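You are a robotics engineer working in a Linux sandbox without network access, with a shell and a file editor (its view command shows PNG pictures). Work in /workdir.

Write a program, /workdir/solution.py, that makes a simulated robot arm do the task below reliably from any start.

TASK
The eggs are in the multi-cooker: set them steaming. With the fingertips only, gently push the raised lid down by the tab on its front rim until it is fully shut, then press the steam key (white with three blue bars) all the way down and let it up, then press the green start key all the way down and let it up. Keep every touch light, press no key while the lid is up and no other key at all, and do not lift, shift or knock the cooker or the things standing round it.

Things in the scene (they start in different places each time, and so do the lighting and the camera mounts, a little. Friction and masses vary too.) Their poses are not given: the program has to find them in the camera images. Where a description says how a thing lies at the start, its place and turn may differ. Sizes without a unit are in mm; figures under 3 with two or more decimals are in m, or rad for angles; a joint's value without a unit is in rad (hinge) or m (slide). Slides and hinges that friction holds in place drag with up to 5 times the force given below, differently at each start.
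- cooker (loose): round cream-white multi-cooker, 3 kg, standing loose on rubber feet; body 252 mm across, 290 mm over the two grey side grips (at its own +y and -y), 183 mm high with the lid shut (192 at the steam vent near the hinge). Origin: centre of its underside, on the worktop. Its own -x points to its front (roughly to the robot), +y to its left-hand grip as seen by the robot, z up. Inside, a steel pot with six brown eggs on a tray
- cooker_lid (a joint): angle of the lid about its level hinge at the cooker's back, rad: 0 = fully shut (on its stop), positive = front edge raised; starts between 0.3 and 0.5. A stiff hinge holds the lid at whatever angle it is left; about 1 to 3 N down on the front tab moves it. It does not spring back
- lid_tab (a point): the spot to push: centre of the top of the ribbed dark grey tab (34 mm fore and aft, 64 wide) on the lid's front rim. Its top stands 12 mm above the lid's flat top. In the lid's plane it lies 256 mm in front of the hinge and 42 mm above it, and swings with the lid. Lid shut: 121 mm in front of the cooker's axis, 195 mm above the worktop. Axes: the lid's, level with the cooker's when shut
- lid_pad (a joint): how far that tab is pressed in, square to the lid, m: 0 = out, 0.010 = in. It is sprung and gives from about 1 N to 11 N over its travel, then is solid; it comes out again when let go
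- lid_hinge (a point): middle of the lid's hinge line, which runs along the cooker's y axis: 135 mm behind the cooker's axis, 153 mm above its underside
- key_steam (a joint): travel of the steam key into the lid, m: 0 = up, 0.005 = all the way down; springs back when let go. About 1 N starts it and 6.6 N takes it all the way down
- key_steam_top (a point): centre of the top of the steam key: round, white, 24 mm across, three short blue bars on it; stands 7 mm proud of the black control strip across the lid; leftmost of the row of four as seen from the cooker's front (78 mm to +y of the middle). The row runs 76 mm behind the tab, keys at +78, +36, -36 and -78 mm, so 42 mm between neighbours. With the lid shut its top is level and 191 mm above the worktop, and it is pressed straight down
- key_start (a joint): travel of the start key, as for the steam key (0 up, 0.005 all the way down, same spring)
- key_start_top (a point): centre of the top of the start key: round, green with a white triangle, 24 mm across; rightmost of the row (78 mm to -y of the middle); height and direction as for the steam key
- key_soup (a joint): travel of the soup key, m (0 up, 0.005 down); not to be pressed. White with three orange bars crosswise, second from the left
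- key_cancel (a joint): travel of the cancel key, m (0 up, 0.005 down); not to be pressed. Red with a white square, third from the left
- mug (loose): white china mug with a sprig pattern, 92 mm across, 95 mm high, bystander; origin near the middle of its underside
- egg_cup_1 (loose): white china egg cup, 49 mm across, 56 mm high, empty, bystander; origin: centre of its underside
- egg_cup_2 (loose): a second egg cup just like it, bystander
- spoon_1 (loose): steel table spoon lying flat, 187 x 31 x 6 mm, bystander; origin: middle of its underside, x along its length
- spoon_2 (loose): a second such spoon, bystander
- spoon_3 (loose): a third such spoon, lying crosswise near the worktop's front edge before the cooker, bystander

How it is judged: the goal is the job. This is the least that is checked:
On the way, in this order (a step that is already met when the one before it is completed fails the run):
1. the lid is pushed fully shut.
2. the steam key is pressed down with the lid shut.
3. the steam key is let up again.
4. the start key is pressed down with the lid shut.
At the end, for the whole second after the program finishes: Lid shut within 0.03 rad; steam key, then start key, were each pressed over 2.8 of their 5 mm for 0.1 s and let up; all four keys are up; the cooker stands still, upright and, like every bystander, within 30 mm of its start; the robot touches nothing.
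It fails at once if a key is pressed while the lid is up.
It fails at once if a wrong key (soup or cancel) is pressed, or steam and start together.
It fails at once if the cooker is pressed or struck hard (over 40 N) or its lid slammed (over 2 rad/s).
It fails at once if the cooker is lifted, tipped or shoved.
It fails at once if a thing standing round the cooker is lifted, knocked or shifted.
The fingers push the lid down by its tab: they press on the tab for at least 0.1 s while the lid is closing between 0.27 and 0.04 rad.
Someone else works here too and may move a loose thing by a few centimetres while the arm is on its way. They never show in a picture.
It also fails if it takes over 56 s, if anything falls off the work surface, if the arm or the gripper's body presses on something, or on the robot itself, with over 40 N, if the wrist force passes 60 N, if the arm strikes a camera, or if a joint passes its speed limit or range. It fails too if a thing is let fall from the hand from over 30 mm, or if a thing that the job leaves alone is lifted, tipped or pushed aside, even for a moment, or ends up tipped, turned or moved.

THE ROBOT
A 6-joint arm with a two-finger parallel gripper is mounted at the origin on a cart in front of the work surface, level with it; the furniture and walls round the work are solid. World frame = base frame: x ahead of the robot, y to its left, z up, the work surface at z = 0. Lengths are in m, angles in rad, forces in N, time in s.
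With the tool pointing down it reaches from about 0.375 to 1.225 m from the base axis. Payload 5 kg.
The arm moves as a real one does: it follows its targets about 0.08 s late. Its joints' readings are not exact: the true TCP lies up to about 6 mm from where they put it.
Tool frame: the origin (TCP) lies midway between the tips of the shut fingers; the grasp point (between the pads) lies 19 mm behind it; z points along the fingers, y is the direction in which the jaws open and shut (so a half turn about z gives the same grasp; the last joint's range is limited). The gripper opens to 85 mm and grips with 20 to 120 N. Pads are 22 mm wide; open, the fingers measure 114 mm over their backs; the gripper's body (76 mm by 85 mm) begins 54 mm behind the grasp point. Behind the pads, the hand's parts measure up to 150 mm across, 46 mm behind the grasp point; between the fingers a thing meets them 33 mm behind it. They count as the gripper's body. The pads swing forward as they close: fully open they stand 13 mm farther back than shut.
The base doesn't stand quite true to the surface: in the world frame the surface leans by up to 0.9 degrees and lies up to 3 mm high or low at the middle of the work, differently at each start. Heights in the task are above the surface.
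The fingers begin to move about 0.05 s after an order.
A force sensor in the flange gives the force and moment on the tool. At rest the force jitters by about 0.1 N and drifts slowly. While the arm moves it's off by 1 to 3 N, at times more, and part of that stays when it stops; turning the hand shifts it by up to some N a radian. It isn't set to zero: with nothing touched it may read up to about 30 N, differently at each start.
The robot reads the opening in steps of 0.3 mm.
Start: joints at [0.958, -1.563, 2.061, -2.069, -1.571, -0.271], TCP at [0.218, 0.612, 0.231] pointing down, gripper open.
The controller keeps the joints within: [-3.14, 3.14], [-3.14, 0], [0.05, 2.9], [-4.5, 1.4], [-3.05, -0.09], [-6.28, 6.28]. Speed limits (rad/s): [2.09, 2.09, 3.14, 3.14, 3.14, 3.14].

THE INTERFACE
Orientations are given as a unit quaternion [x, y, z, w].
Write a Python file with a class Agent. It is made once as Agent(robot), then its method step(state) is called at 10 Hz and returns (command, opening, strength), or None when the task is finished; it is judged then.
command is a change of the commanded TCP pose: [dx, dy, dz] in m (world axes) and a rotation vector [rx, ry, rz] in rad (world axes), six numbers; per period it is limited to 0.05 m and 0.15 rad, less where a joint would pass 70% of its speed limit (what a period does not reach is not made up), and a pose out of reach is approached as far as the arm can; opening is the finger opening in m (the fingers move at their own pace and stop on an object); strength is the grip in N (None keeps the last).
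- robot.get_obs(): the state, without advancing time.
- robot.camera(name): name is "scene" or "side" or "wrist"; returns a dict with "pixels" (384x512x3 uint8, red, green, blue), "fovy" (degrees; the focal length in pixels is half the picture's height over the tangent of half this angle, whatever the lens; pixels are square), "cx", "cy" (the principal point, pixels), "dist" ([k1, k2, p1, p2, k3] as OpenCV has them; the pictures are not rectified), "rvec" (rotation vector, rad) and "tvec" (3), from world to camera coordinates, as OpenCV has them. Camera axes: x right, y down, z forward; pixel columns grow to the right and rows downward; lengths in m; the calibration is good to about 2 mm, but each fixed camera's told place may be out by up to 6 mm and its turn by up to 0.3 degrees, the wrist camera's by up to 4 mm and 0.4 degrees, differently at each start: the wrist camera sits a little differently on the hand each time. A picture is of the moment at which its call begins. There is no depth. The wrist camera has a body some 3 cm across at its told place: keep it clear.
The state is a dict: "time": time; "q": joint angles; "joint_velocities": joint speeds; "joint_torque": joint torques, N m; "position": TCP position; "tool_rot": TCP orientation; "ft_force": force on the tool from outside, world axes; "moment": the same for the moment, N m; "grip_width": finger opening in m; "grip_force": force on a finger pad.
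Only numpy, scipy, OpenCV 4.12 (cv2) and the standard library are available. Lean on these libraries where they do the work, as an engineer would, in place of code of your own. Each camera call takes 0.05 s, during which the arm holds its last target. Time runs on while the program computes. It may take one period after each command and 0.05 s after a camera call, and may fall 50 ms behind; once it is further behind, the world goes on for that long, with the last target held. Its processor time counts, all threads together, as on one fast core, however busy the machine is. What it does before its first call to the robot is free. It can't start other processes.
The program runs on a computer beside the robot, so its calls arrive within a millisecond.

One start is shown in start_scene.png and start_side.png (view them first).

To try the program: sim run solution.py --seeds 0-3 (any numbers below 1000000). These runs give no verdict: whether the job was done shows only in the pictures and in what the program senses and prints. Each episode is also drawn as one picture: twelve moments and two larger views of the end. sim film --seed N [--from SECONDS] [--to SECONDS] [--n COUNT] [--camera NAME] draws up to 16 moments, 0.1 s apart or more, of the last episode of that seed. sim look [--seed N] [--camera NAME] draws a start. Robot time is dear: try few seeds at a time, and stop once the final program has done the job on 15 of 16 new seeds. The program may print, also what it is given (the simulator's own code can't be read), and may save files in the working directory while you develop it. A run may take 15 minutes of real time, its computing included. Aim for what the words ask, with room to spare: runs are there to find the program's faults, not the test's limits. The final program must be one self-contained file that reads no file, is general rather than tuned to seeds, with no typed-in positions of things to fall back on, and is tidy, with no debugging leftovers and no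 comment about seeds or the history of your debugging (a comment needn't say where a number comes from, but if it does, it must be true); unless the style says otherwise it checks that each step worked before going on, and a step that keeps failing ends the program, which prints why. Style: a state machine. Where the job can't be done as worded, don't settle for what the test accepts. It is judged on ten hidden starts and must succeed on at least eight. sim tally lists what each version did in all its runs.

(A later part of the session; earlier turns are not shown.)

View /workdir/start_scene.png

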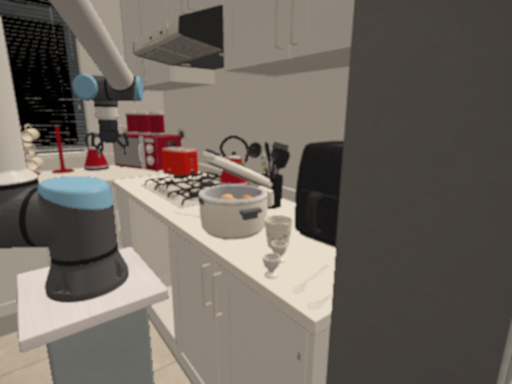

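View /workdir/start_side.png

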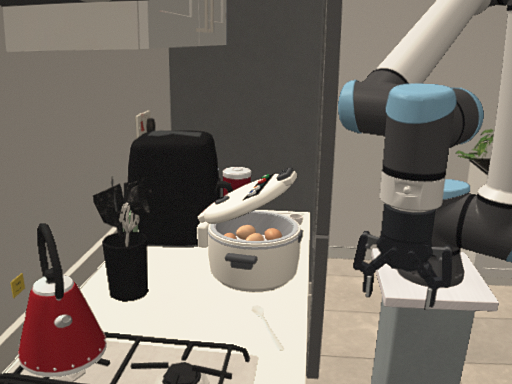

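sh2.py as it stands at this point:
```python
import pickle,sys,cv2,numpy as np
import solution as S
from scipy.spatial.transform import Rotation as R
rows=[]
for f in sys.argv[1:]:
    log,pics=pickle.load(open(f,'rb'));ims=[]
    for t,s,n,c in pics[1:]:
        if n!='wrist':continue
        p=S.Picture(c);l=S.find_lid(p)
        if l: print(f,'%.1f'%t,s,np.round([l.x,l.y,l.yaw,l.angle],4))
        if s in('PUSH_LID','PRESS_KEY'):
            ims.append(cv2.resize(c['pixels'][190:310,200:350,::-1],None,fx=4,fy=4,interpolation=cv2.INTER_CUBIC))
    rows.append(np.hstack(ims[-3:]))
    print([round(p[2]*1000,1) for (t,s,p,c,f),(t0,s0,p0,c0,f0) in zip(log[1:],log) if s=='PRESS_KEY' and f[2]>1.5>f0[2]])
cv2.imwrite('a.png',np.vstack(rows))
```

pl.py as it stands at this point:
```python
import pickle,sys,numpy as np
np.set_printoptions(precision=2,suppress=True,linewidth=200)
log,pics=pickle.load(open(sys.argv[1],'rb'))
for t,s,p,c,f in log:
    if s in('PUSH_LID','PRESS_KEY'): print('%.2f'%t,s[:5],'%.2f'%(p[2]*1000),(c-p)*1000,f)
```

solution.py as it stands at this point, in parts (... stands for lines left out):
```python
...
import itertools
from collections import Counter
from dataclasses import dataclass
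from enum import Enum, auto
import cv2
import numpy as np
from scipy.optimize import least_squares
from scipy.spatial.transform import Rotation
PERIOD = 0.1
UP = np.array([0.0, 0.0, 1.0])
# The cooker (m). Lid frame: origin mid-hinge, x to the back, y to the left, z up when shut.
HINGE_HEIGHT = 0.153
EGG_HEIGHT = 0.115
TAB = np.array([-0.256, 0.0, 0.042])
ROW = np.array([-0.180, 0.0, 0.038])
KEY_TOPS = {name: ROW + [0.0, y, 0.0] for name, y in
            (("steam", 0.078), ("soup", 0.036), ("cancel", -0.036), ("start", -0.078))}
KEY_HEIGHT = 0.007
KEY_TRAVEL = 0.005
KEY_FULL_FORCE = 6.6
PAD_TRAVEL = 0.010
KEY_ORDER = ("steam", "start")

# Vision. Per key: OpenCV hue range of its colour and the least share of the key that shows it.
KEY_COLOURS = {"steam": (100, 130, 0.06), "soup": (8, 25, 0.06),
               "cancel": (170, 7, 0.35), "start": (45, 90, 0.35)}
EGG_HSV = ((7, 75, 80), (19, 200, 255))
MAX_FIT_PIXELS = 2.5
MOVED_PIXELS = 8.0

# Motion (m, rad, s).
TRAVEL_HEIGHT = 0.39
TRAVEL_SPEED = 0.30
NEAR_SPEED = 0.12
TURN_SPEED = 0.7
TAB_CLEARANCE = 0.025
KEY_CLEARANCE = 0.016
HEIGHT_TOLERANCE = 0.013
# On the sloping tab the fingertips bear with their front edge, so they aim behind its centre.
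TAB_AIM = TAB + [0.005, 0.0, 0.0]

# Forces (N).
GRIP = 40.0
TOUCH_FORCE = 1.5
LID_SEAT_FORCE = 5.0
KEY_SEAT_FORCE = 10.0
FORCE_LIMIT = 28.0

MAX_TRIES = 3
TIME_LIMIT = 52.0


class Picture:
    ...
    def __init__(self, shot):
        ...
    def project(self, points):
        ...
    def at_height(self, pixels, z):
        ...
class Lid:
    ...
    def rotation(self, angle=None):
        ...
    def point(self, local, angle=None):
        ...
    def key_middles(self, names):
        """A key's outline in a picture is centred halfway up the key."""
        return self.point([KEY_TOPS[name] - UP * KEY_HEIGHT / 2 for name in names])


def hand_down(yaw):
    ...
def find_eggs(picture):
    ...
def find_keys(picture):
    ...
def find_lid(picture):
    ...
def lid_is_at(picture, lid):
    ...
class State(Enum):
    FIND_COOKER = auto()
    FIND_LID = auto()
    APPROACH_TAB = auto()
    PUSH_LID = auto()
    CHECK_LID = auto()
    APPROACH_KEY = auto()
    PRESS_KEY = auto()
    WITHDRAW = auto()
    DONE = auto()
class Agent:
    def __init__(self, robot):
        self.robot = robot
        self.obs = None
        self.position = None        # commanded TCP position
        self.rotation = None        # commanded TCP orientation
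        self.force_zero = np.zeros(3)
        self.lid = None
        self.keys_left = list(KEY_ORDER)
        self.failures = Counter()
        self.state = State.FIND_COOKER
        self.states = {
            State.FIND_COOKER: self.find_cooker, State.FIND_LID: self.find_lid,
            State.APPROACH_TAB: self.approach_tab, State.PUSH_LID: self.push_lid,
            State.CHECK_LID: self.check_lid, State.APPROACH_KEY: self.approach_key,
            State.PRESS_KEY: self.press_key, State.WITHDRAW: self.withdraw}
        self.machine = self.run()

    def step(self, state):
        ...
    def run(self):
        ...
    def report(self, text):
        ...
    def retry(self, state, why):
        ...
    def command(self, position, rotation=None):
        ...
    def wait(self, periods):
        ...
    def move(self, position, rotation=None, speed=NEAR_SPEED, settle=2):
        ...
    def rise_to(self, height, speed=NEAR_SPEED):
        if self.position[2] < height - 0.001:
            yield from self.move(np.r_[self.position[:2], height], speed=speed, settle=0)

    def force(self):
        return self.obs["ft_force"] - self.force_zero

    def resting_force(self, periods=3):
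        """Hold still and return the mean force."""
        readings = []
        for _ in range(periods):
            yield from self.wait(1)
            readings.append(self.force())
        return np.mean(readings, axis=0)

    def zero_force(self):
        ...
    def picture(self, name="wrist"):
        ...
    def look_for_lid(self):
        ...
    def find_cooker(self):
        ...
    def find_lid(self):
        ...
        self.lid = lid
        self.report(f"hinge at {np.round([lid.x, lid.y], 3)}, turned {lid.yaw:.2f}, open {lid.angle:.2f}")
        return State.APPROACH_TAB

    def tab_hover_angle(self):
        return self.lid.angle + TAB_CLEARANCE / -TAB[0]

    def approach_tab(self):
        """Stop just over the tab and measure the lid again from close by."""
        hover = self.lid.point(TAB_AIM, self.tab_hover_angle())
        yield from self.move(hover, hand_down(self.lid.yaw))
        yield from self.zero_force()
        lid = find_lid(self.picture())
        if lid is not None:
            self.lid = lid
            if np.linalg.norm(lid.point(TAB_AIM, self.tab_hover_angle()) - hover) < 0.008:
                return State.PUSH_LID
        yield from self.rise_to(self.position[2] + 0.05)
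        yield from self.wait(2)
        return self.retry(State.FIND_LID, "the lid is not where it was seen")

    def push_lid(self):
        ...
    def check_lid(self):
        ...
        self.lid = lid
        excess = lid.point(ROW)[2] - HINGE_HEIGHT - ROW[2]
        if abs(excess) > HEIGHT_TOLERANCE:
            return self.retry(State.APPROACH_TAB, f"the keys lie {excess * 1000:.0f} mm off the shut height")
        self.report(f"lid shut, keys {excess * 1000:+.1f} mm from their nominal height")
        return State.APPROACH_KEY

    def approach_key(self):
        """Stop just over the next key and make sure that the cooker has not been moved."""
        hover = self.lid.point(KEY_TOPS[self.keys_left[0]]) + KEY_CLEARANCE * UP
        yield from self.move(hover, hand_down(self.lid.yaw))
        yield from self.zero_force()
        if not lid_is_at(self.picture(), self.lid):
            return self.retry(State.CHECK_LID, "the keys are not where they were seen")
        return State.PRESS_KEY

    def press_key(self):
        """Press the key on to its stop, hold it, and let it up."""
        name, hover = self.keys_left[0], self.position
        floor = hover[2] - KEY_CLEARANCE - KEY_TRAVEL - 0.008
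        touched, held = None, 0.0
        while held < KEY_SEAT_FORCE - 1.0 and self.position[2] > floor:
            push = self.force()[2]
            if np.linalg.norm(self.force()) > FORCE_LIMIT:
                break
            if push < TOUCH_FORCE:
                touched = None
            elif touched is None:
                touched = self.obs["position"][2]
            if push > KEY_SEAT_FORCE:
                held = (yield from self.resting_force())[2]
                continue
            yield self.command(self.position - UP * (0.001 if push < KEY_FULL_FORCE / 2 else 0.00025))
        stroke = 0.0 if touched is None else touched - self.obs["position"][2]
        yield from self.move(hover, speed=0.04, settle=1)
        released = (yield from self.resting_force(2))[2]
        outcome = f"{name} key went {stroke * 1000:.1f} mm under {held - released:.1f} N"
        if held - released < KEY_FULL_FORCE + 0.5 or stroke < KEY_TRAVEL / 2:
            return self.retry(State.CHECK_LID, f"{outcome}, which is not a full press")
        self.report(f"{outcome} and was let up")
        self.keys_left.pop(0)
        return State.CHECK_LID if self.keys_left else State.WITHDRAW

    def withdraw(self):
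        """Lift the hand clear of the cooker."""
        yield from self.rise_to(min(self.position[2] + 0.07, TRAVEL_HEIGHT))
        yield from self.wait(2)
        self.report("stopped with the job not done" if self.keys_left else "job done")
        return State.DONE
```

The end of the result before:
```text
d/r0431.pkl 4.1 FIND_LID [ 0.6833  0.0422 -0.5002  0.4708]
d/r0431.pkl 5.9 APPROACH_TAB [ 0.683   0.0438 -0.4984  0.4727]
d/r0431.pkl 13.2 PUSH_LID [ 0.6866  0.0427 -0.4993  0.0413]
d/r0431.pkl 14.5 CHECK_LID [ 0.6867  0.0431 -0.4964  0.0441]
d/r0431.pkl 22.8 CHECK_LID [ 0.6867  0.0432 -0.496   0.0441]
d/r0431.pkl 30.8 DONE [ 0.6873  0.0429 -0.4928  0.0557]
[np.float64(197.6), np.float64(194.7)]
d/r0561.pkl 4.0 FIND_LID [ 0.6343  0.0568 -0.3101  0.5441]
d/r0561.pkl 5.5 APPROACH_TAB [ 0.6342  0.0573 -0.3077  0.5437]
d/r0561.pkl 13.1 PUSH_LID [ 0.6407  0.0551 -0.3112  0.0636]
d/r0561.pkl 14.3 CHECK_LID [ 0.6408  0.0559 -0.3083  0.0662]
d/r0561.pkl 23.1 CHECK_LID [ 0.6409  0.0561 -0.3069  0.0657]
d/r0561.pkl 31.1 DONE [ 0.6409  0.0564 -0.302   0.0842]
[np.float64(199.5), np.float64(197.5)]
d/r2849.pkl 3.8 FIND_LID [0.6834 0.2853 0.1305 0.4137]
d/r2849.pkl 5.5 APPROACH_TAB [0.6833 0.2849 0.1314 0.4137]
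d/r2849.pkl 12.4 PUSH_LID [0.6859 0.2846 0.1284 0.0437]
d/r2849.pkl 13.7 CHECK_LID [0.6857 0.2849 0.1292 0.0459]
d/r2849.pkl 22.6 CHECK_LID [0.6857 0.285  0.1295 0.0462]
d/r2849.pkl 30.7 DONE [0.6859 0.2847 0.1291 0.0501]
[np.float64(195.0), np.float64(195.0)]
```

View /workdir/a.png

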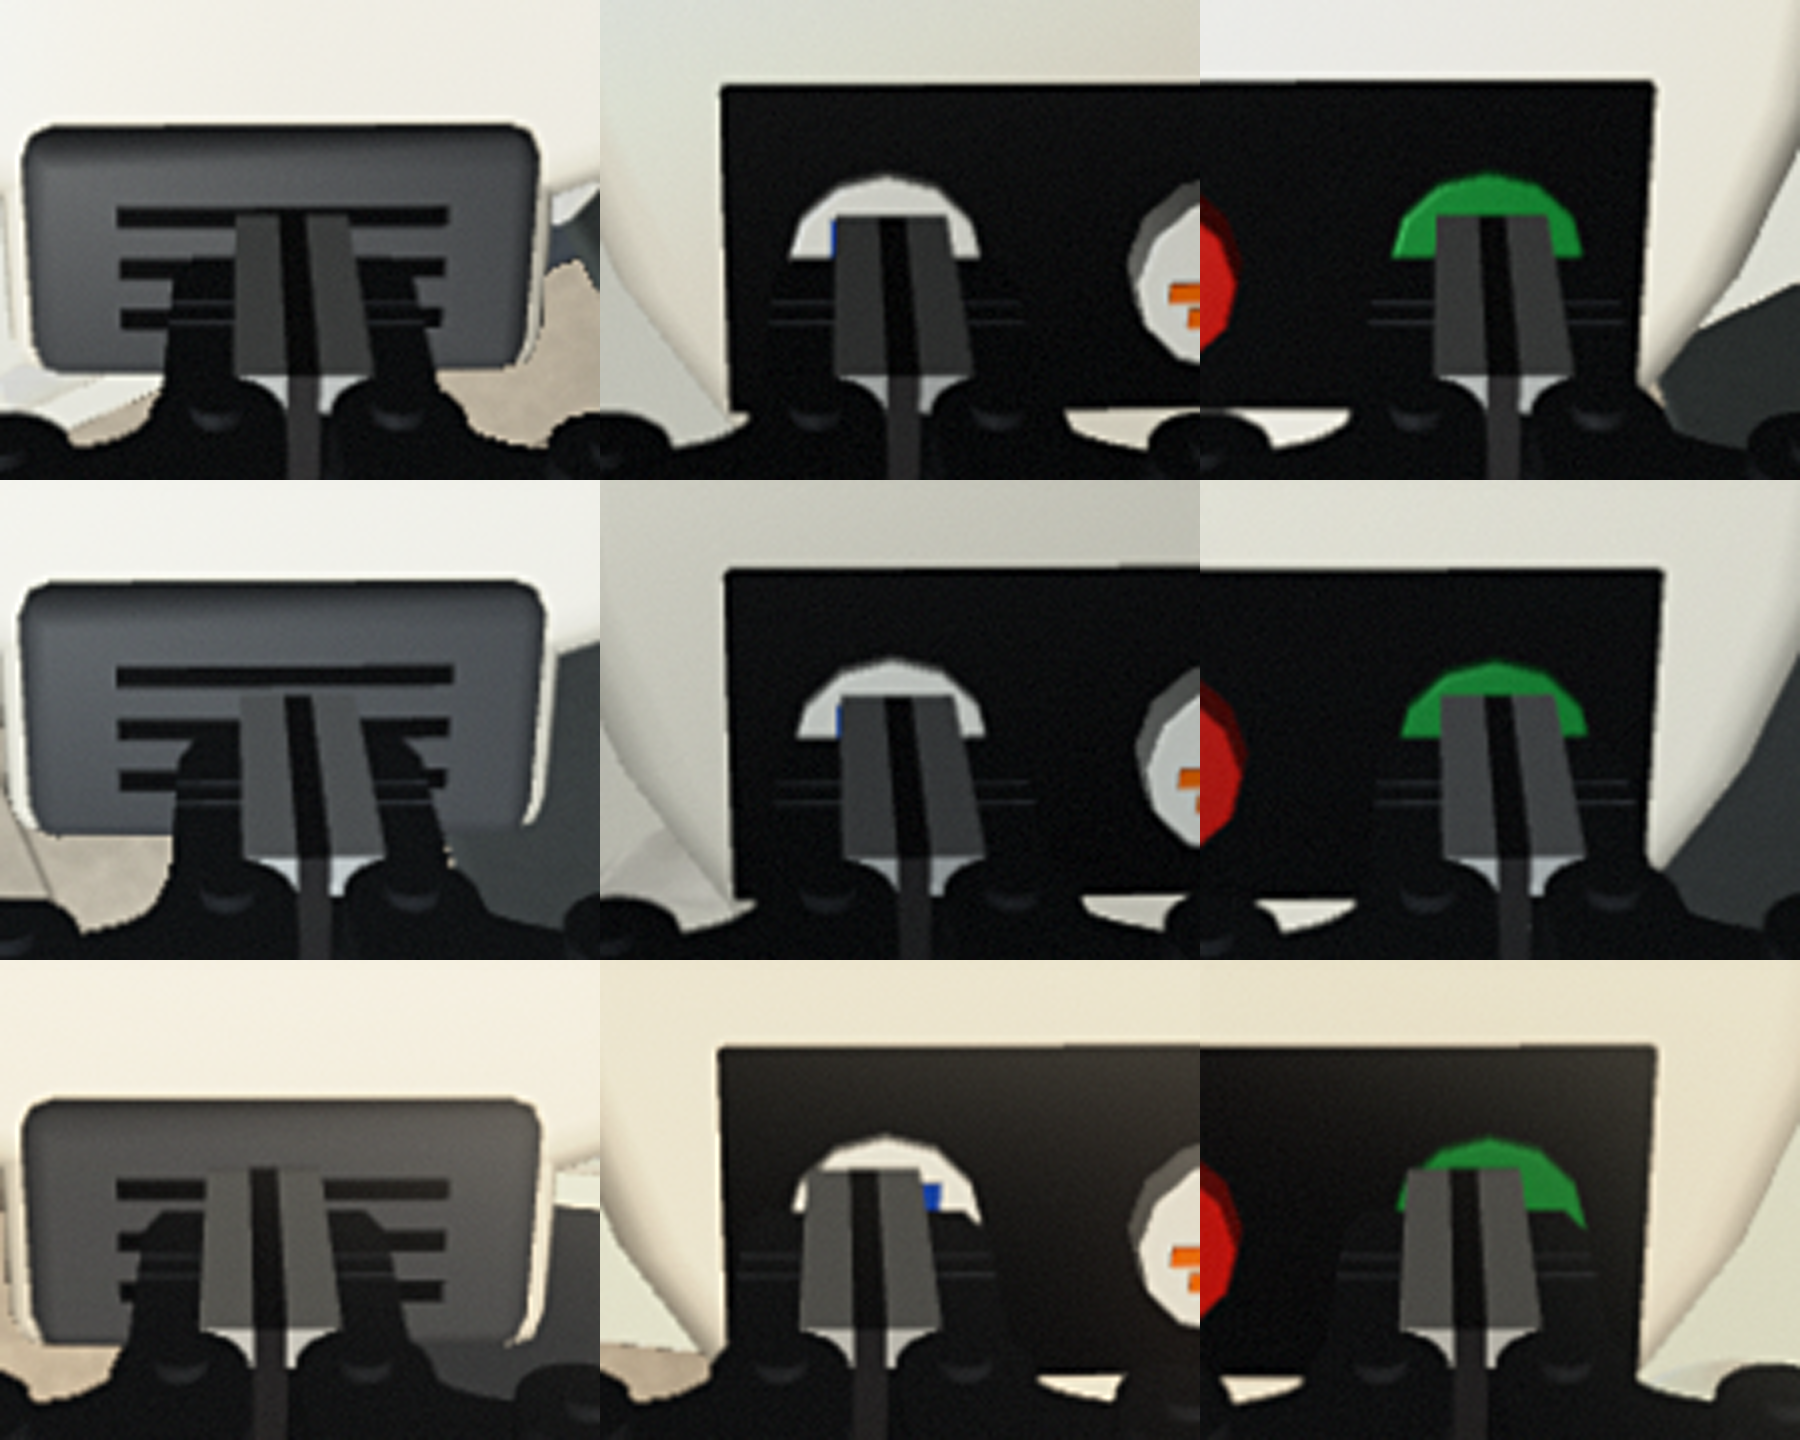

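```bash
cd /workdir; python3 - <<'E'
s=open('solution.py').read()
def rep(a,b):
    global s
    assert s.count(a)==1,a
    s=s.replace(a,b)
def between(a,b,new):
    global s
    i=s.index(a);j=s.index(b)
    s=s[:i]+new+s[j:]
rep('KEY_HEIGHT = 0.007\n','')
rep('MAX_FIT_PIXELS = 2.5','''# A key's outline takes in part of its side, so it is centred a little below the key's top.
OUTLINE_DEPTH = 0.0015
MAX_FIT_PIXELS = 2.5''')
rep('''        """A key's outline in a picture is centred halfway up the key."""
        return self.point([KEY_TOPS[name] - UP * KEY_HEIGHT / 2 for name in names])''',
'''        return self.point([KEY_TOPS[name] - UP * OUTLINE_DEPTH for name in names])''')
rep('KEY_CLEARANCE = 0.016\nHEIGHT_TOLERANCE = 0.013','''KEY_CLEARANCE = 0.015
HEIGHT_TOLERANCE = 0.017    # errors of the arm, the camera mount and the surface together
SHUT_TOLERANCE = 0.02       # rad by which the lid may differ from when it was on its stop
LOOK_EVERY = 4              # periods between pictures while the hand is coming down''')
rep('KEY_SEAT_FORCE = 10.0\nFORCE_LIMIT = 28.0','''KEY_SEAT_FORCE = 9.5
FORCE_LIMIT = 28.0
SIDE_FORCE = 2.5            # the hand gives way to sideways force above this ...
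SIDE_YIELD = 0.00002        # ... by so many m per N and period''')
rep('''        self.lid = None
''','''        self.lid = None
        self.drag = 0.0             # force on the tab that keeps the lid moving
        self.shut_angle = None      # the lid's angle as seen while it was held on its stop
''')
rep('''    def resting_force(self''','''    def give_way(self, normal):
        """Small step that eases the force across the direction of a push."""
        side = self.force() - (self.force() @ normal) * normal
        size = np.linalg.norm(side)
        return side * SIDE_YIELD * (1 - SIDE_FORCE / size) if size > SIDE_FORCE else np.zeros(3)

    def resting_force(self''')
between('    def approach_tab','    def approach_key','''    def back_off(self, why):
        """Lift the hand clear of the lid and start on the lid afresh."""
        yield from self.rise_to(self.lid.point(TAB)[2] + 0.08)
        yield from self.wait(2)
        return self.retry(State.FIND_LID, why)

    def approach_tab(self):
        """Stop just over the tab and measure the lid again from close by."""
        hover = self.lid.point(TAB_AIM, self.tab_hover_angle())
        yield from self.move(hover, hand_down(self.lid.yaw))
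        yield from self.zero_force()
        lid = find_lid(self.picture())
        if lid is None:
            return (yield from self.back_off("the four keys are not in view"))
        self.lid = lid
        if np.linalg.norm(lid.point(TAB_AIM, self.tab_hover_angle()) - hover) > 0.008:
            return (yield from self.back_off("the cooker is not where it was seen"))
        return State.PUSH_LID

    def push_lid(self):
        """Follow the tab's arc, watching the keys, until the force stays well above the hinge's drag."""
        radius, open_angle, angle = -TAB[0], self.lid.angle, self.tab_hover_angle()
        yield from self.move(self.lid.point(TAB_AIM, angle), hand_down(self.lid.yaw), settle=0)
        drags, eased = [], np.zeros(3)
        for count in itertools.count(1):
            normal = self.lid.rotation(angle).apply(UP)
            push = self.force() @ normal
            gone, left = (open_angle - angle) * radius, angle * radius
            if np.linalg.norm(self.force()) > FORCE_LIMIT or left < -(PAD_TRAVEL + HEIGHT_TOLERANCE):
                return (yield from self.back_off(f"the lid's stop was not found (force {push:.1f} N)"))
            if left > HEIGHT_TOLERANCE:
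                if count % LOOK_EVERY == 0:
                    lid, self.lid = self.lid, find_lid(self.picture()) or self.lid
                    if np.linalg.norm(lid.point(TAB, angle) - self.lid.point(TAB, angle)) > 0.008:
                        return (yield from self.back_off("the cooker has been moved"))
                stride = 0.002
                if gone > 2 * PAD_TRAVEL:
                    drags.append(push)
                    self.drag = max(0.0, np.median(drags[-8:]))
                    stride = 0.003
            elif push > self.drag + LID_SEAT_FORCE:
                held = (yield from self.resting_force()) @ normal
                if held > self.drag + LID_SEAT_FORCE - 1.0:
                    break
                continue
            else:
                # The tab's spring cushions the stop only as long as it has travel left.
                stride = np.interp(push, [5.0, 9.0], [0.001, 0.0004])
            angle -= stride / radius
            eased += self.give_way(normal)
            yield self.command(self.lid.point(TAB_AIM, angle) + eased)
        lid = find_lid(self.picture())
        self.shut_angle = None if lid is None else lid.angle
        self.report(f"hinge drag {self.drag:.1f} N, on its stop with {held:.1f} N")
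        return State.CHECK_LID

    def check_lid(self):
        """Measure the lid afresh, with the hand off it, and make sure that it is shut."""
        view = self.lid.point(ROW + [-0.05, 0.0, 0.06], 0.0)
        yield from self.rise_to(view[2] - 0.025)
        yield from self.move(view)
        lid = yield from self.look_for_lid()
        if lid is None:
            return self.retry(State.CHECK_LID, "the four keys are not in view")
        self.lid = lid
        excess = lid.point(ROW)[2] - HINGE_HEIGHT - ROW[2]
        risen = 0.0 if self.shut_angle is None else lid.angle - self.shut_angle
        outcome = f"keys {excess * 1000:+.1f} mm from their nominal height, lid {risen:+.3f} rad from its stop"
        if abs(excess) > HEIGHT_TOLERANCE or risen > SHUT_TOLERANCE:
            return self.retry(State.APPROACH_TAB, f"lid not shut: {outcome}")
        self.report(f"lid shut: {outcome}")
        return State.APPROACH_KEY

''')
between('    def approach_key','    def withdraw','''    def approach_key(self):
        """Stop just over the next key."""
        hover = self.lid.point(KEY_TOPS[self.keys_left[0]]) + KEY_CLEARANCE * UP
        yield from self.move(hover, hand_down(self.lid.yaw))
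        yield from self.zero_force()
        return State.PRESS_KEY

    def press_key(self):
        """Press the key on to its stop, hold it, and let it up."""
        name, hover = self.keys_left[0], self.position
        touched, held = None, 0.0
        for count in itertools.count():
            push, depth = self.force()[2], hover[2] - KEY_CLEARANCE - self.position[2]
            if np.linalg.norm(self.force()) > FORCE_LIMIT or depth > KEY_TRAVEL + 0.009:
                break
            if depth < -0.002 and count % LOOK_EVERY == 0 and not lid_is_at(self.picture(), self.lid):
                return self.retry(State.CHECK_LID, "the keys are not where they were seen")
            if push < TOUCH_FORCE:
                touched = None
            elif touched is None:
                touched = self.obs["position"][2]
            if push > KEY_SEAT_FORCE:
                held = (yield from self.resting_force())[2]
                if held > KEY_SEAT_FORCE - 0.5:
                    break
                continue
            stride = np.interp(push, [TOUCH_FORCE, 3.5, 5.5], [0.0009, 0.0004, 0.00015])
            yield self.command(self.position - UP * stride + self.give_way(UP))
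        stroke = 0.0 if touched is None else touched - self.obs["position"][2]
        yield from self.move(hover, speed=0.04, settle=1)
        released = (yield from self.resting_force(2))[2]
        outcome = f"{name} key went {stroke * 1000:.1f} mm under {held - released:.1f} N"
        if held - released < KEY_FULL_FORCE + 0.5 or stroke < KEY_TRAVEL / 2:
            return self.retry(State.CHECK_LID, f"{outcome}, which is not a full press")
        self.report(f"{outcome} and was let up")
        self.keys_left.pop(0)
        return State.CHECK_LID if self.keys_left else State.WITHDRAW

''')
open('solution.py','w').write(s)
E
cat solution.py devtail.py > dev.py; rm d/r*; sim run dev.py --seeds 3-7; python3 sh2.py d/r*.pkl | grep -v PUSH
```

```text
seed 3: ran (34.98 s, 0.07 s of it while the program computed)
  peaks (forces smoothed over 0.04 s; joint_speed as a share of its limit): {'wrist_N': 12.33, 'joint_speed': 0.32}
  printed:
      0.0 s  FIND_COOKER: eggs at [0.539 0.037]
      4.5 s  FIND_LID: hinge at [0.671 0.092], turned 0.24, open 0.35
     13.9 s  PUSH_LID: hinge drag 1.4 N, on its stop with 7.7 N
     15.4 s  CHECK_LID: lid shut: keys +4.7 mm from their nominal height, lid +0.005 rad from its stop
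     23.0 s  PRESS_KEY: steam key went 4.9 mm under 11.2 N and was let up
     25.0 s  CHECK_LID: lid shut: keys +4.7 mm from their nominal height, lid +0.005 rad from its stop
     32.5 s  PRESS_KEY: start key went 4.1 mm under 11.7 N and was let up
     33.6 s  WITHDRAW: job done
    tag 0920
seed 4: ran (33.06 s, 0.16 s of it while the program computed)
  peaks (forces smoothed over 0.04 s; joint_speed as a share of its limit): {'wrist_N': 12.65, 'joint_speed': 0.24}
  printed:
      0.0 s  FIND_COOKER: eggs at [0.568 0.231]
      4.1 s  FIND_LID: hinge at [0.692 0.197], turned -0.36, open 0.45
     13.3 s  PUSH_LID: hinge drag 2.0 N, on its stop with 7.5 N
     14.7 s  CHECK_LID: lid shut: keys +5.2 mm from their nominal height, lid +0.002 rad from its stop
     21.6 s  PRESS_KEY: steam key went 3.9 mm under 10.8 N and was let up
     23.6 s  CHECK_LID: lid shut: keys +5.2 mm from their nominal height, lid +0.002 rad from its stop
     30.6 s  PRESS_KEY: start key went 4.5 mm under 12.1 N and was let up
     31.7 s  WITHDRAW: job done
    tag 1956
seed 5: ran (32.5 s)
  peaks (forces smoothed over 0.04 s; joint_speed as a share of its limit): {'wrist_N': 12.49, 'joint_speed': 0.22}
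  printed:
      0.0 s  FIND_COOKER: eggs at [0.548 0.259]
      3.9 s  FIND_LID: hinge at [0.689 0.294], turned 0.21, open 0.35
     12.7 s  PUSH_LID: hinge drag 2.0 N, on its stop with 7.4 N
     14.2 s  CHECK_LID: lid shut: keys +7.2 mm from their nominal height, lid +0.002 rad from its stop
     20.9 s  PRESS_KEY: steam key went 4.1 mm under 11.5 N and was let up
     22.9 s  CHECK_LID: lid shut: keys +7.2 mm from their nominal height, lid +0.002 rad from its stop
     30.0 s  PRESS_KEY: start key went 4.4 mm under 10.9 N and was let up
     31.1 s  WITHDRAW: job done
    tag 2955
seed 6: ran (35.84 s, 0.09 s of it while the program computed)
  peaks (forces smoothed over 0.04 s; joint_speed as a share of its limit): {'wrist_N': 12.44, 'joint_speed': 0.29}
  printed:
      0.0 s  FIND_COOKER: eggs at [0.561 0.121]
      4.2 s  FIND_LID: hinge at [0.689 0.151], turned 0.10, open 0.58
     14.6 s  PUSH_LID: hinge drag 2.6 N, on its stop with 8.1 N
     16.0 s  CHECK_LID: lid shut: keys +11.2 mm from their nominal height, lid +0.002 rad from its stop
     23.7 s  PRESS_KEY: steam key went 4.4 mm under 11.4 N and was let up
     25.6 s  CHECK_LID: lid shut: keys +11.1 mm from their nominal height, lid +0.002 rad from its stop
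     33.3 s  PRESS_KEY: start key went 4.1 mm under 11.3 N and was let up
     34.4 s  WITHDRAW: job done
    tag 1524
seed 7: ran (33.3 s)
  peaks (forces smoothed over 0.04 s; joint_speed as a share of its limit): {'wrist_N': 13.18, 'joint_speed': 0.23}
  printed:
      0.0 s  FIND_COOKER: eggs at [0.544 0.242]
      3.9 s  FIND_LID: hinge at [0.664 0.22 ], turned -0.30, open 0.44
     13.1 s  PUSH_LID: hinge drag 1.8 N, on its stop with 7.4 N
     14.4 s  CHECK_LID: lid shut: keys +11.4 mm from their nominal height, lid +0.002 rad from its stop
     21.4 s  PRESS_KEY: steam key went 4.4 mm under 10.8 N and was let up
     23.4 s  CHECK_LID: lid shut: keys +11.4 mm from their nominal height, lid +0.002 rad from its stop
     30.8 s  PRESS_KEY: start key went 4.3 mm under 12.2 N and was let up
     31.9 s  WITHDRAW: job done
    tag 2196
seed 3 drawn, picture: /workdir/pics/film_18_3.png
seed 4 drawn, picture: /workdir/pics/film_18_4.png
seed 5 drawn, picture: /workdir/pics/film_18_5.png
seed 6 drawn, picture: /workdir/pics/film_18_6.png
seed 7 drawn, picture: /workdir/pics/film_18_7.png
5 run
d/r0920.pkl 4.3 FIND_LID [0.6711 0.0918 0.2397 0.3515]
d/r0920.pkl 6.2 APPROACH_TAB [0.6716 0.0915 0.2396 0.3469]
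d/r0920.pkl 15.3 CHECK_LID [0.6745 0.0922 0.2404 0.0263]
d/r0920.pkl 24.8 CHECK_LID [0.6745 0.0921 0.2402 0.0263]
d/r0920.pkl 33.6 DONE [0.6746 0.0923 0.2427 0.0322]
[np.float64(192.5), np.float64(191.7)]
d/r1524.pkl 4.0 FIND_LID [0.6889 0.1513 0.0994 0.5778]
d/r1524.pkl 5.5 APPROACH_TAB [0.6893 0.1514 0.101  0.5768]
d/r1524.pkl 15.8 CHECK_LID [0.6965 0.1526 0.102  0.0629]
d/r1524.pkl 25.5 CHECK_LID [0.6965 0.1525 0.102  0.0624]
d/r1524.pkl 34.4 DONE [0.6965 0.1525 0.1047 0.074 ]
[np.float64(198.1), np.float64(197.2)]
d/r1956.pkl 3.9 FIND_LID [ 0.6916  0.1973 -0.3611  0.4539]
d/r1956.pkl 5.6 APPROACH_TAB [ 0.6918  0.1965 -0.3611  0.4533]
d/r1956.pkl 14.6 CHECK_LID [ 0.6941  0.1957 -0.3607  0.0291]
d/r1956.pkl 23.4 CHECK_LID [ 0.694   0.1957 -0.3606  0.029 ]
d/r1956.pkl 31.7 DONE [ 0.694   0.1959 -0.3589  0.0342]
[np.float64(196.6), np.float64(197.5)]
d/r2196.pkl 3.8 FIND_LID [ 0.6643  0.2202 -0.2966  0.4368]
d/r2196.pkl 5.5 APPROACH_TAB [ 0.6651  0.22   -0.2969  0.4345]
d/r2196.pkl 14.3 CHECK_LID [ 0.671   0.2196 -0.2955  0.064 ]
d/r2196.pkl 23.2 CHECK_LID [ 0.671   0.2196 -0.2953  0.0638]
d/r2196.pkl 31.9 DONE [ 0.6708  0.2197 -0.291   0.077 ]
[np.float64(201.1), np.float64(198.3)]
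d/r2955.pkl 3.8 FIND_LID [0.6893 0.2936 0.2135 0.3543]
d/r2955.pkl 5.6 APPROACH_TAB [0.6895 0.2942 0.2148 0.3551]
d/r2955.pkl 14.0 CHECK_LID [0.6924 0.2956 0.2148 0.0402]
d/r2955.pkl 22.8 CHECK_LID [0.6924 0.2955 0.215  0.0401]
d/r2955.pkl 31.1 DONE [0.6929 0.296  0.2189 0.0486]
[np.float64(198.6), np.float64(196.8)]
```

View /workdir/a.png

```bash
cd /workdir; python3 pl.py d/r1524.pkl | awk '$3<215' | head -75; cat > sd.py <<'E'
import pickle,glob,cv2,numpy as np
import solution as S
ims=[]
for f in sorted(glob.glob('d/r*.pkl')):
    log,pics=pickle.load(open(f,'rb'))
    l=S.find_lid(S.Picture([c for t,s,n,c in pics if s=='CHECK_LID'][0]))
    c=pics[-1][3];u=S.Picture(c).project(l.point([-.135,0,0],0))[0].astype(int)
    ims.append(cv2.resize(c['pixels'][u[1]-45:u[1]+55,u[0]-75:u[0]+75,::-1],None,fx=4,fy=4,interpolation=cv2.INTER_CUBIC))
    print(f,'stop z',[round(p[2]*1000-max(0,F[2]-1),1) for t,s,p,c,F in log if s=='PUSH_LID'][-1])
while len(ims)%3: ims.append(0*ims[0])
cv2.imwrite('b.png',np.vstack([np.hstack(ims[i:i+3]) for i in range(0,len(ims),3)]))
E
python3 sd.py
```

View /workdir/b.png

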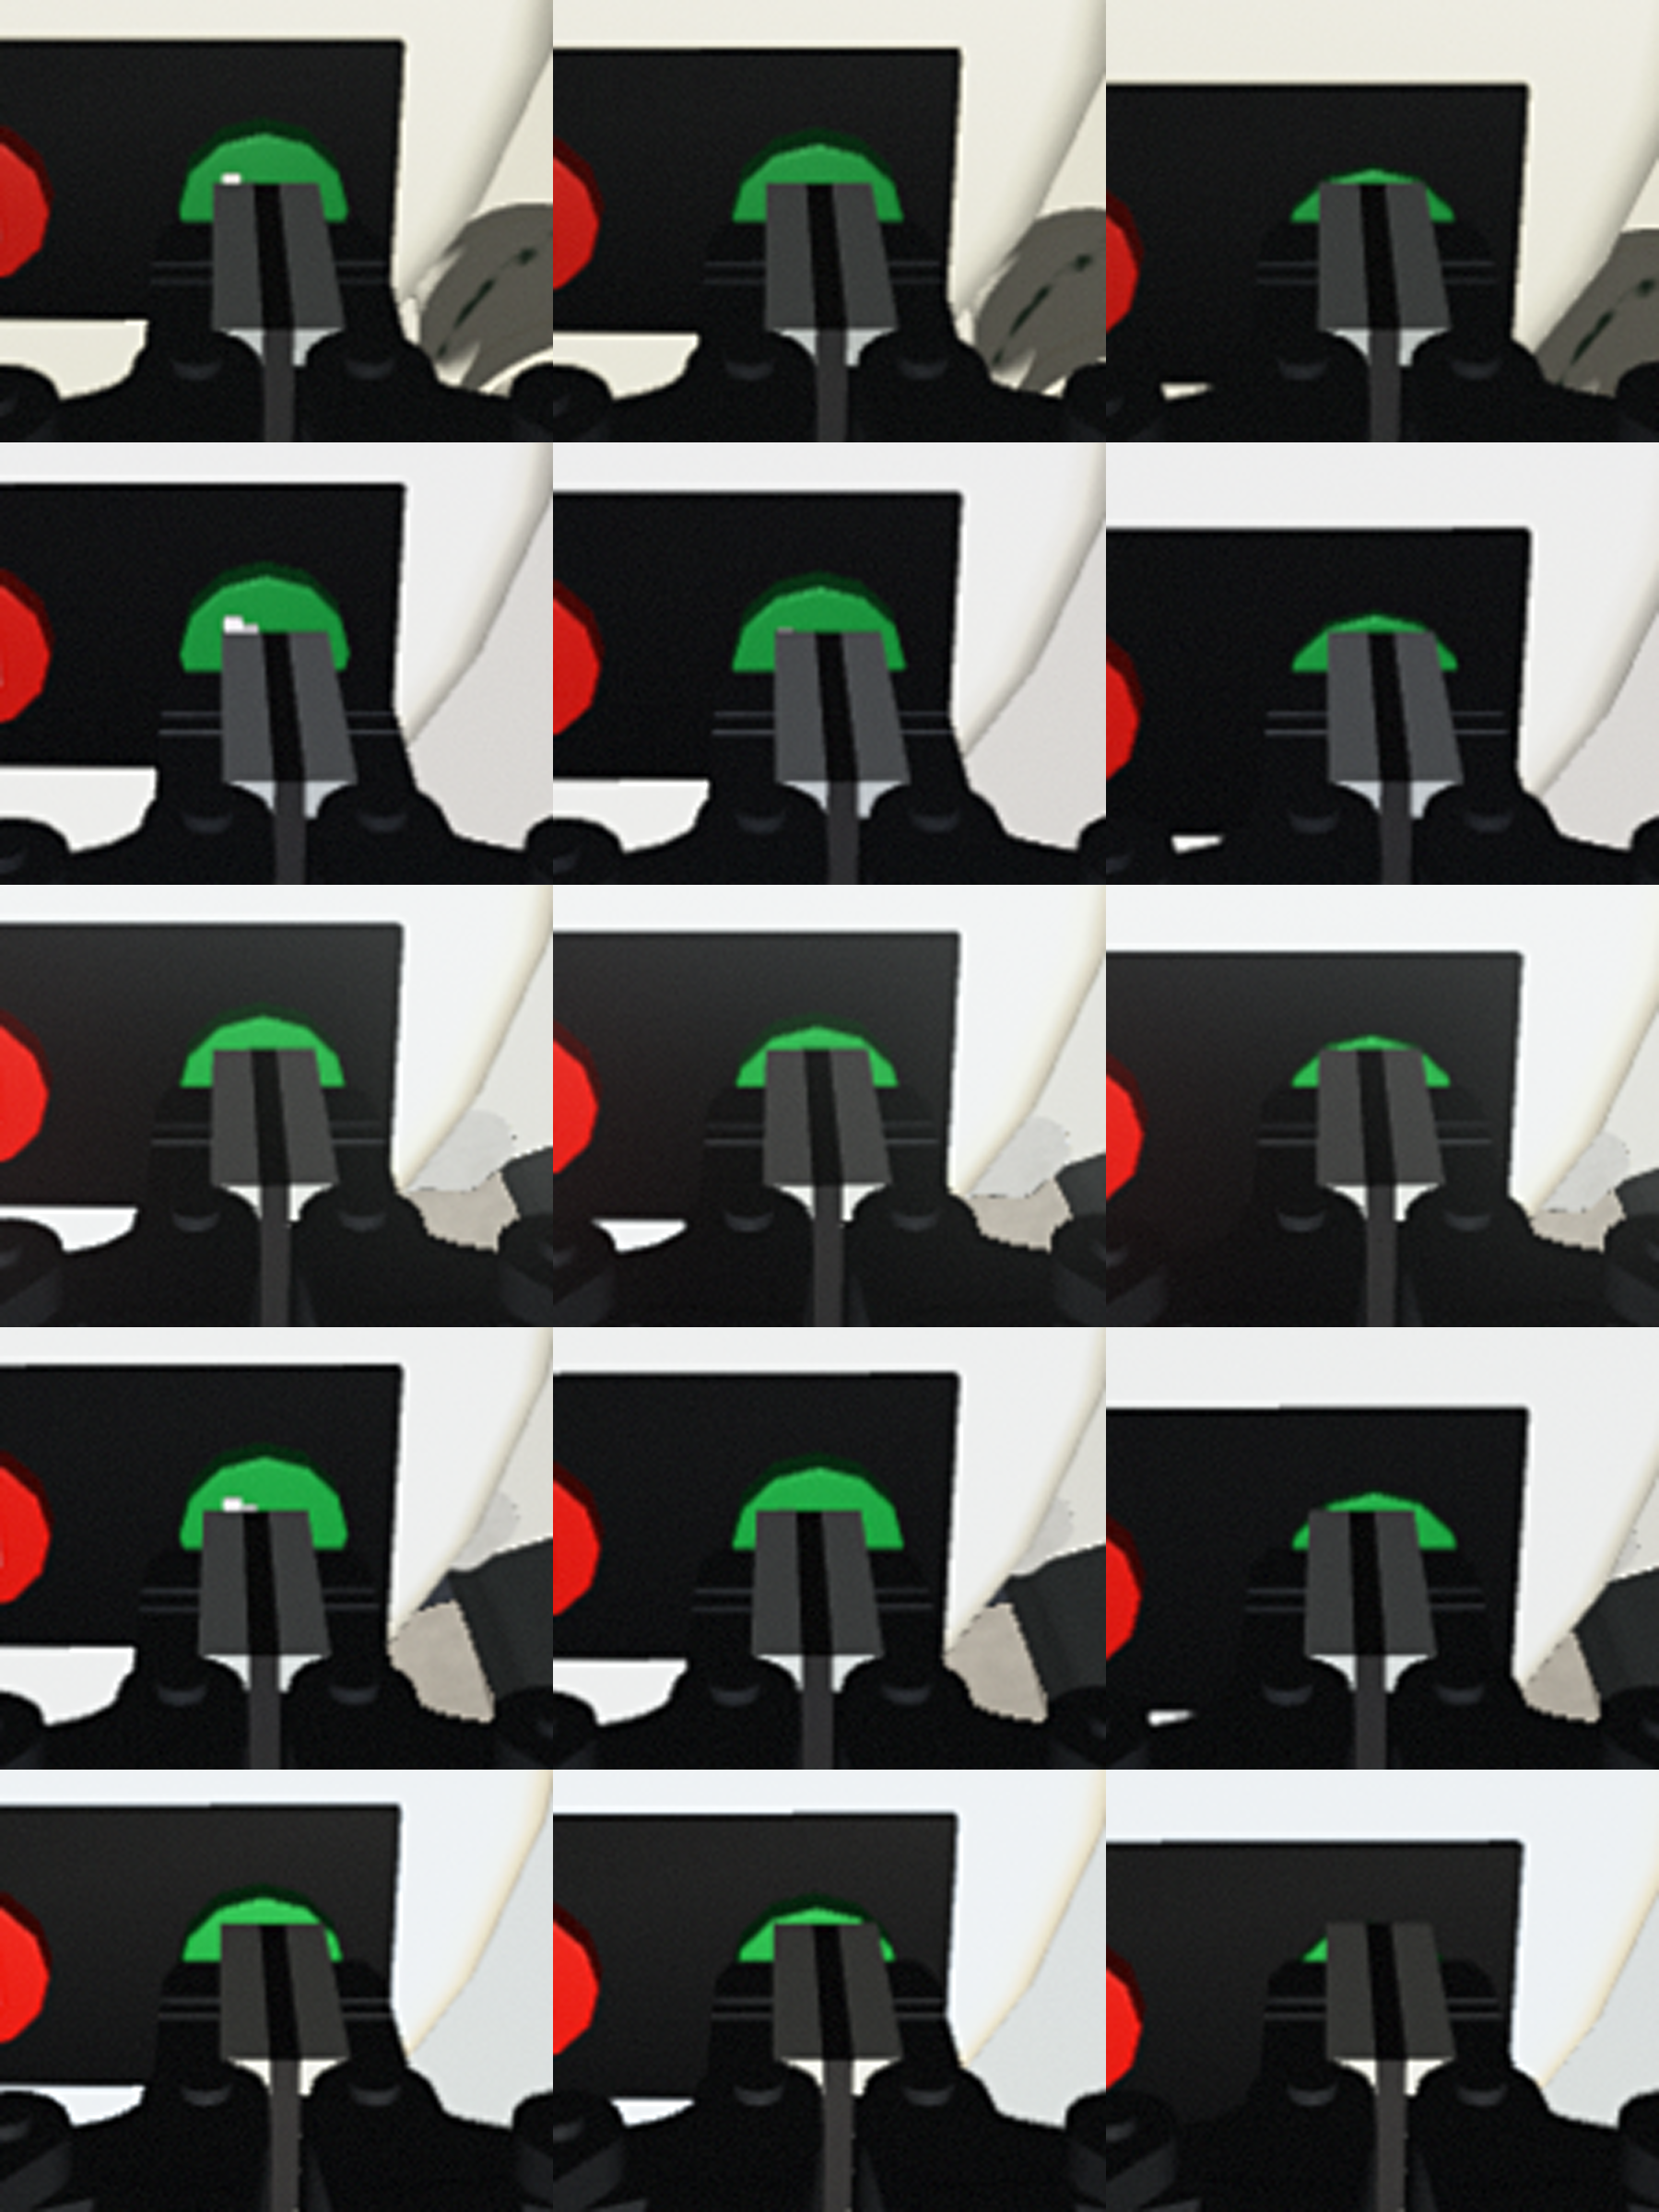

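```text
12.59 PUSH_ 212.41 [-0.4  -0.08 -3.12] [-0.95 -0.11  3.04]
12.69 PUSH_ 210.20 [-0.32 -0.06 -1.89] [-2.4   0.01  1.79]
12.79 PUSH_ 209.09 [-0.33 -0.06 -1.75] [-2.1   0.01  2.26]
12.89 PUSH_ 208.13 [-0.34 -0.06 -1.76] [-1.82  0.61  2.04]
12.99 PUSH_ 207.18 [-0.35 -0.06 -1.78] [-1.43  0.5   1.84]
13.09 PUSH_ 206.22 [-0.36 -0.06 -1.8 ] [-0.89  0.46  1.81]
13.19 PUSH_ 205.26 [-0.37 -0.06 -1.81] [-0.9   0.87  1.51]
13.29 PUSH_ 204.29 [-0.37 -0.06 -1.81] [-0.57  0.33  1.76]
13.39 PUSH_ 203.33 [-0.38 -0.06 -1.83] [-0.51  0.61  1.58]
13.49 PUSH_ 202.37 [-0.39 -0.07 -1.84] [-0.22  0.96  1.55]
13.59 PUSH_ 201.40 [-0.4  -0.07 -1.85] [0.4  1.02 1.8 ]
13.69 PUSH_ 200.54 [-0.53 -0.07 -1.97] [1.33 0.99 2.69]
13.79 PUSH_ 199.70 [-0.66 -0.08 -2.1 ] [2.42 1.31 3.85]
13.89 PUSH_ 198.85 [-0.76 -0.07 -2.24] [3.45 1.83 4.62]
13.99 PUSH_ 198.00 [-0.86 -0.05 -2.34] [3.83 2.62 5.14]
14.09 PUSH_ 197.14 [-0.93 -0.03 -2.33] [4.45 2.71 5.89]
14.19 PUSH_ 196.32 [-0.97 -0.01 -2.21] [4.94 3.   6.92]
14.29 PUSH_ 195.59 [-0.96 -0.02 -1.48] [4.91 2.85 7.68]
14.39 PUSH_ 195.16 [-0.95 -0.04 -1.04] [5.13 2.99 7.99]
14.49 PUSH_ 195.12 [-0.95 -0.04 -1.01] [5.06 2.95 8.23]
18.24 PRESS 214.26 [-0.01  0.01 -1.59] [-0.22 -0.07 -0.1 ]
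18.39 PRESS 213.31 [-0.01  0.01 -1.54] [ 0.19 -0.14  0.55]
18.49 PRESS 212.47 [-0.02  0.01 -1.6 ] [0.08 0.06 0.35]
18.59 PRESS 211.56 [-0.01  0.01 -1.6 ] [ 0.45 -0.    0.51]
18.69 PRESS 210.66 [-0.01  0.01 -1.6 ] [ 0.27 -0.15  0.43]
18.84 PRESS 209.71 [-0.02  0.01 -1.54] [-0.01 -0.02  0.49]
18.94 PRESS 208.87 [-0.02  0.01 -1.6 ] [-0.13  0.09  0.31]
19.04 PRESS 207.96 [-0.02  0.01 -1.6 ] [0.04 0.26 0.23]
19.14 PRESS 207.06 [-0.01  0.01 -1.6 ] [-0.02  0.1   0.12]
19.29 PRESS 206.11 [-0.02  0.01 -1.55] [0.3  0.34 0.27]
19.39 PRESS 205.27 [-0.02  0.01 -1.6 ] [ 0.33 -0.1   0.39]
19.49 PRESS 204.37 [-0.01  0.01 -1.6 ] [ 0.44 -0.04  0.48]
19.59 PRESS 203.46 [-0.01  0.01 -1.6 ] [ 0.58 -0.24  0.58]
19.69 PRESS 202.56 [-0.01  0.   -1.6 ] [0.32 0.01 0.62]
19.79 PRESS 201.66 [-0.01  0.01 -1.59] [ 0.68 -0.34  0.37]
19.89 PRESS 200.77 [-0.01  0.01 -1.6 ] [ 0.19 -0.15  0.55]
19.99 PRESS 199.86 [-0.01  0.01 -1.59] [0.39 0.13 0.71]
20.09 PRESS 198.96 [-0.01  0.01 -1.59] [0.2  0.13 0.86]
20.19 PRESS 198.12 [-0.03 -0.   -1.38] [-0.76  0.12  2.58]
20.29 PRESS 197.34 [-0.04 -0.   -1.03] [-1.54 -0.16  3.4 ]
20.39 PRESS 196.78 [-0.05 -0.01 -0.83] [-2.14  0.11  3.85]
20.49 PRESS 196.39 [-0.05 -0.01 -0.7 ] [-2.35  0.18  4.53]
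20.59 PRESS 196.07 [-0.05 -0.01 -0.61] [-2.38 -0.1   4.89]
20.69 PRESS 195.81 [-0.06 -0.01 -0.59] [-2.65 -0.42  4.82]
20.79 PRESS 195.59 [-0.07 -0.02 -0.59] [-2.84 -0.34  4.95]
20.89 PRESS 195.37 [-0.08 -0.02 -0.54] [-3.08 -0.49  5.39]
20.99 PRESS 195.19 [-0.09 -0.02 -0.5 ] [-3.02 -0.28  5.47]
21.09 PRESS 195.03 [-0.1  -0.02 -0.5 ] [-2.92 -0.41  5.7 ]
21.19 PRESS 194.89 [-0.11 -0.02 -0.51] [-2.95 -0.5   5.6 ]
21.29 PRESS 194.75 [-0.11 -0.02 -0.51] [-2.94 -0.34  5.63]
21.39 PRESS 194.61 [-0.12 -0.02 -0.52] [-2.84 -0.28  6.12]
21.49 PRESS 194.48 [-0.13 -0.03 -0.54] [-3.06 -0.51  6.03]
21.59 PRESS 194.33 [-0.14 -0.02 -0.55] [-3.19 -0.42  6.4 ]
21.69 PRESS 194.20 [-0.15 -0.03 -0.56] [-3.07 -0.31  6.63]
21.79 PRESS 194.06 [-0.16 -0.03 -0.57] [-2.82 -0.49  6.77]
21.89 PRESS 193.92 [-0.17 -0.03 -0.59] [-3.07 -0.5   6.87]
21.99 PRESS 193.79 [-0.2  -0.03 -0.61] [-3.74 -0.22  8.06]
22.09 PRESS 193.73 [-0.22 -0.03 -0.54] [-5.26 -0.76 10.21]
22.19 PRESS 193.69 [-0.23 -0.04 -0.51] [-5.81 -0.64 11.56]
22.29 PRESS 193.70 [-0.23 -0.04 -0.51] [-5.76 -0.65 11.26]
22.39 PRESS 193.70 [-0.22 -0.04  0.31] [-5.88 -0.85 11.03]
22.59 PRESS 193.89 [-0.16 -0.03  2.32] [-2.81 -0.21  6.43]
22.69 PRESS 194.97 [-0.1  -0.02  4.43] [-2.15  0.56  4.55]
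22.79 PRESS 197.31 [-0.06 -0.01  5.87] [-0.77  0.19  2.67]
22.89 PRESS 200.48 [0.02 0.01 6.69] [ 0.33  0.53 -0.27]
22.99 PRESS 204.23 [0.04 0.02 6.72] [0.04 0.77 0.26]
23.09 PRESS 208.14 [0.02 0.01 6.  ] [ 0.01 -0.54 -0.47]
23.19 PRESS 211.77 [-0.01  0.01  4.58] [ 0.29 -0.92 -0.58]
23.29 PRESS 214.70 [-0.04  0.01  2.47] [ 0.21 -0.21 -0.53]
27.89 PRESS 214.19 [ 0.   -0.02 -1.59] [-0.26 -0.22  0.03]
28.04 PRESS 213.24 [-0.01 -0.01 -1.54] [0.06 0.01 0.  ]
28.14 PRESS 212.40 [-0.01 -0.02 -1.6 ] [-0.26  0.07  0.66]
28.24 PRESS 211.50 [-0.   -0.02 -1.6 ] [-0.05  0.25  0.11]
28.34 PRESS 210.59 [-0.   -0.02 -1.59] [0.86 0.35 0.1 ]
28.49 PRESS 209.64 [-0.01 -0.02 -1.54] [0.45 0.38 0.  ]
d/r0920.pkl stop z 180.2
d/r1524.pkl stop z 187.9
d/r1956.pkl stop z 188.7
d/r2196.pkl stop z 190.1
d/r2955.pkl stop z 188.1
```

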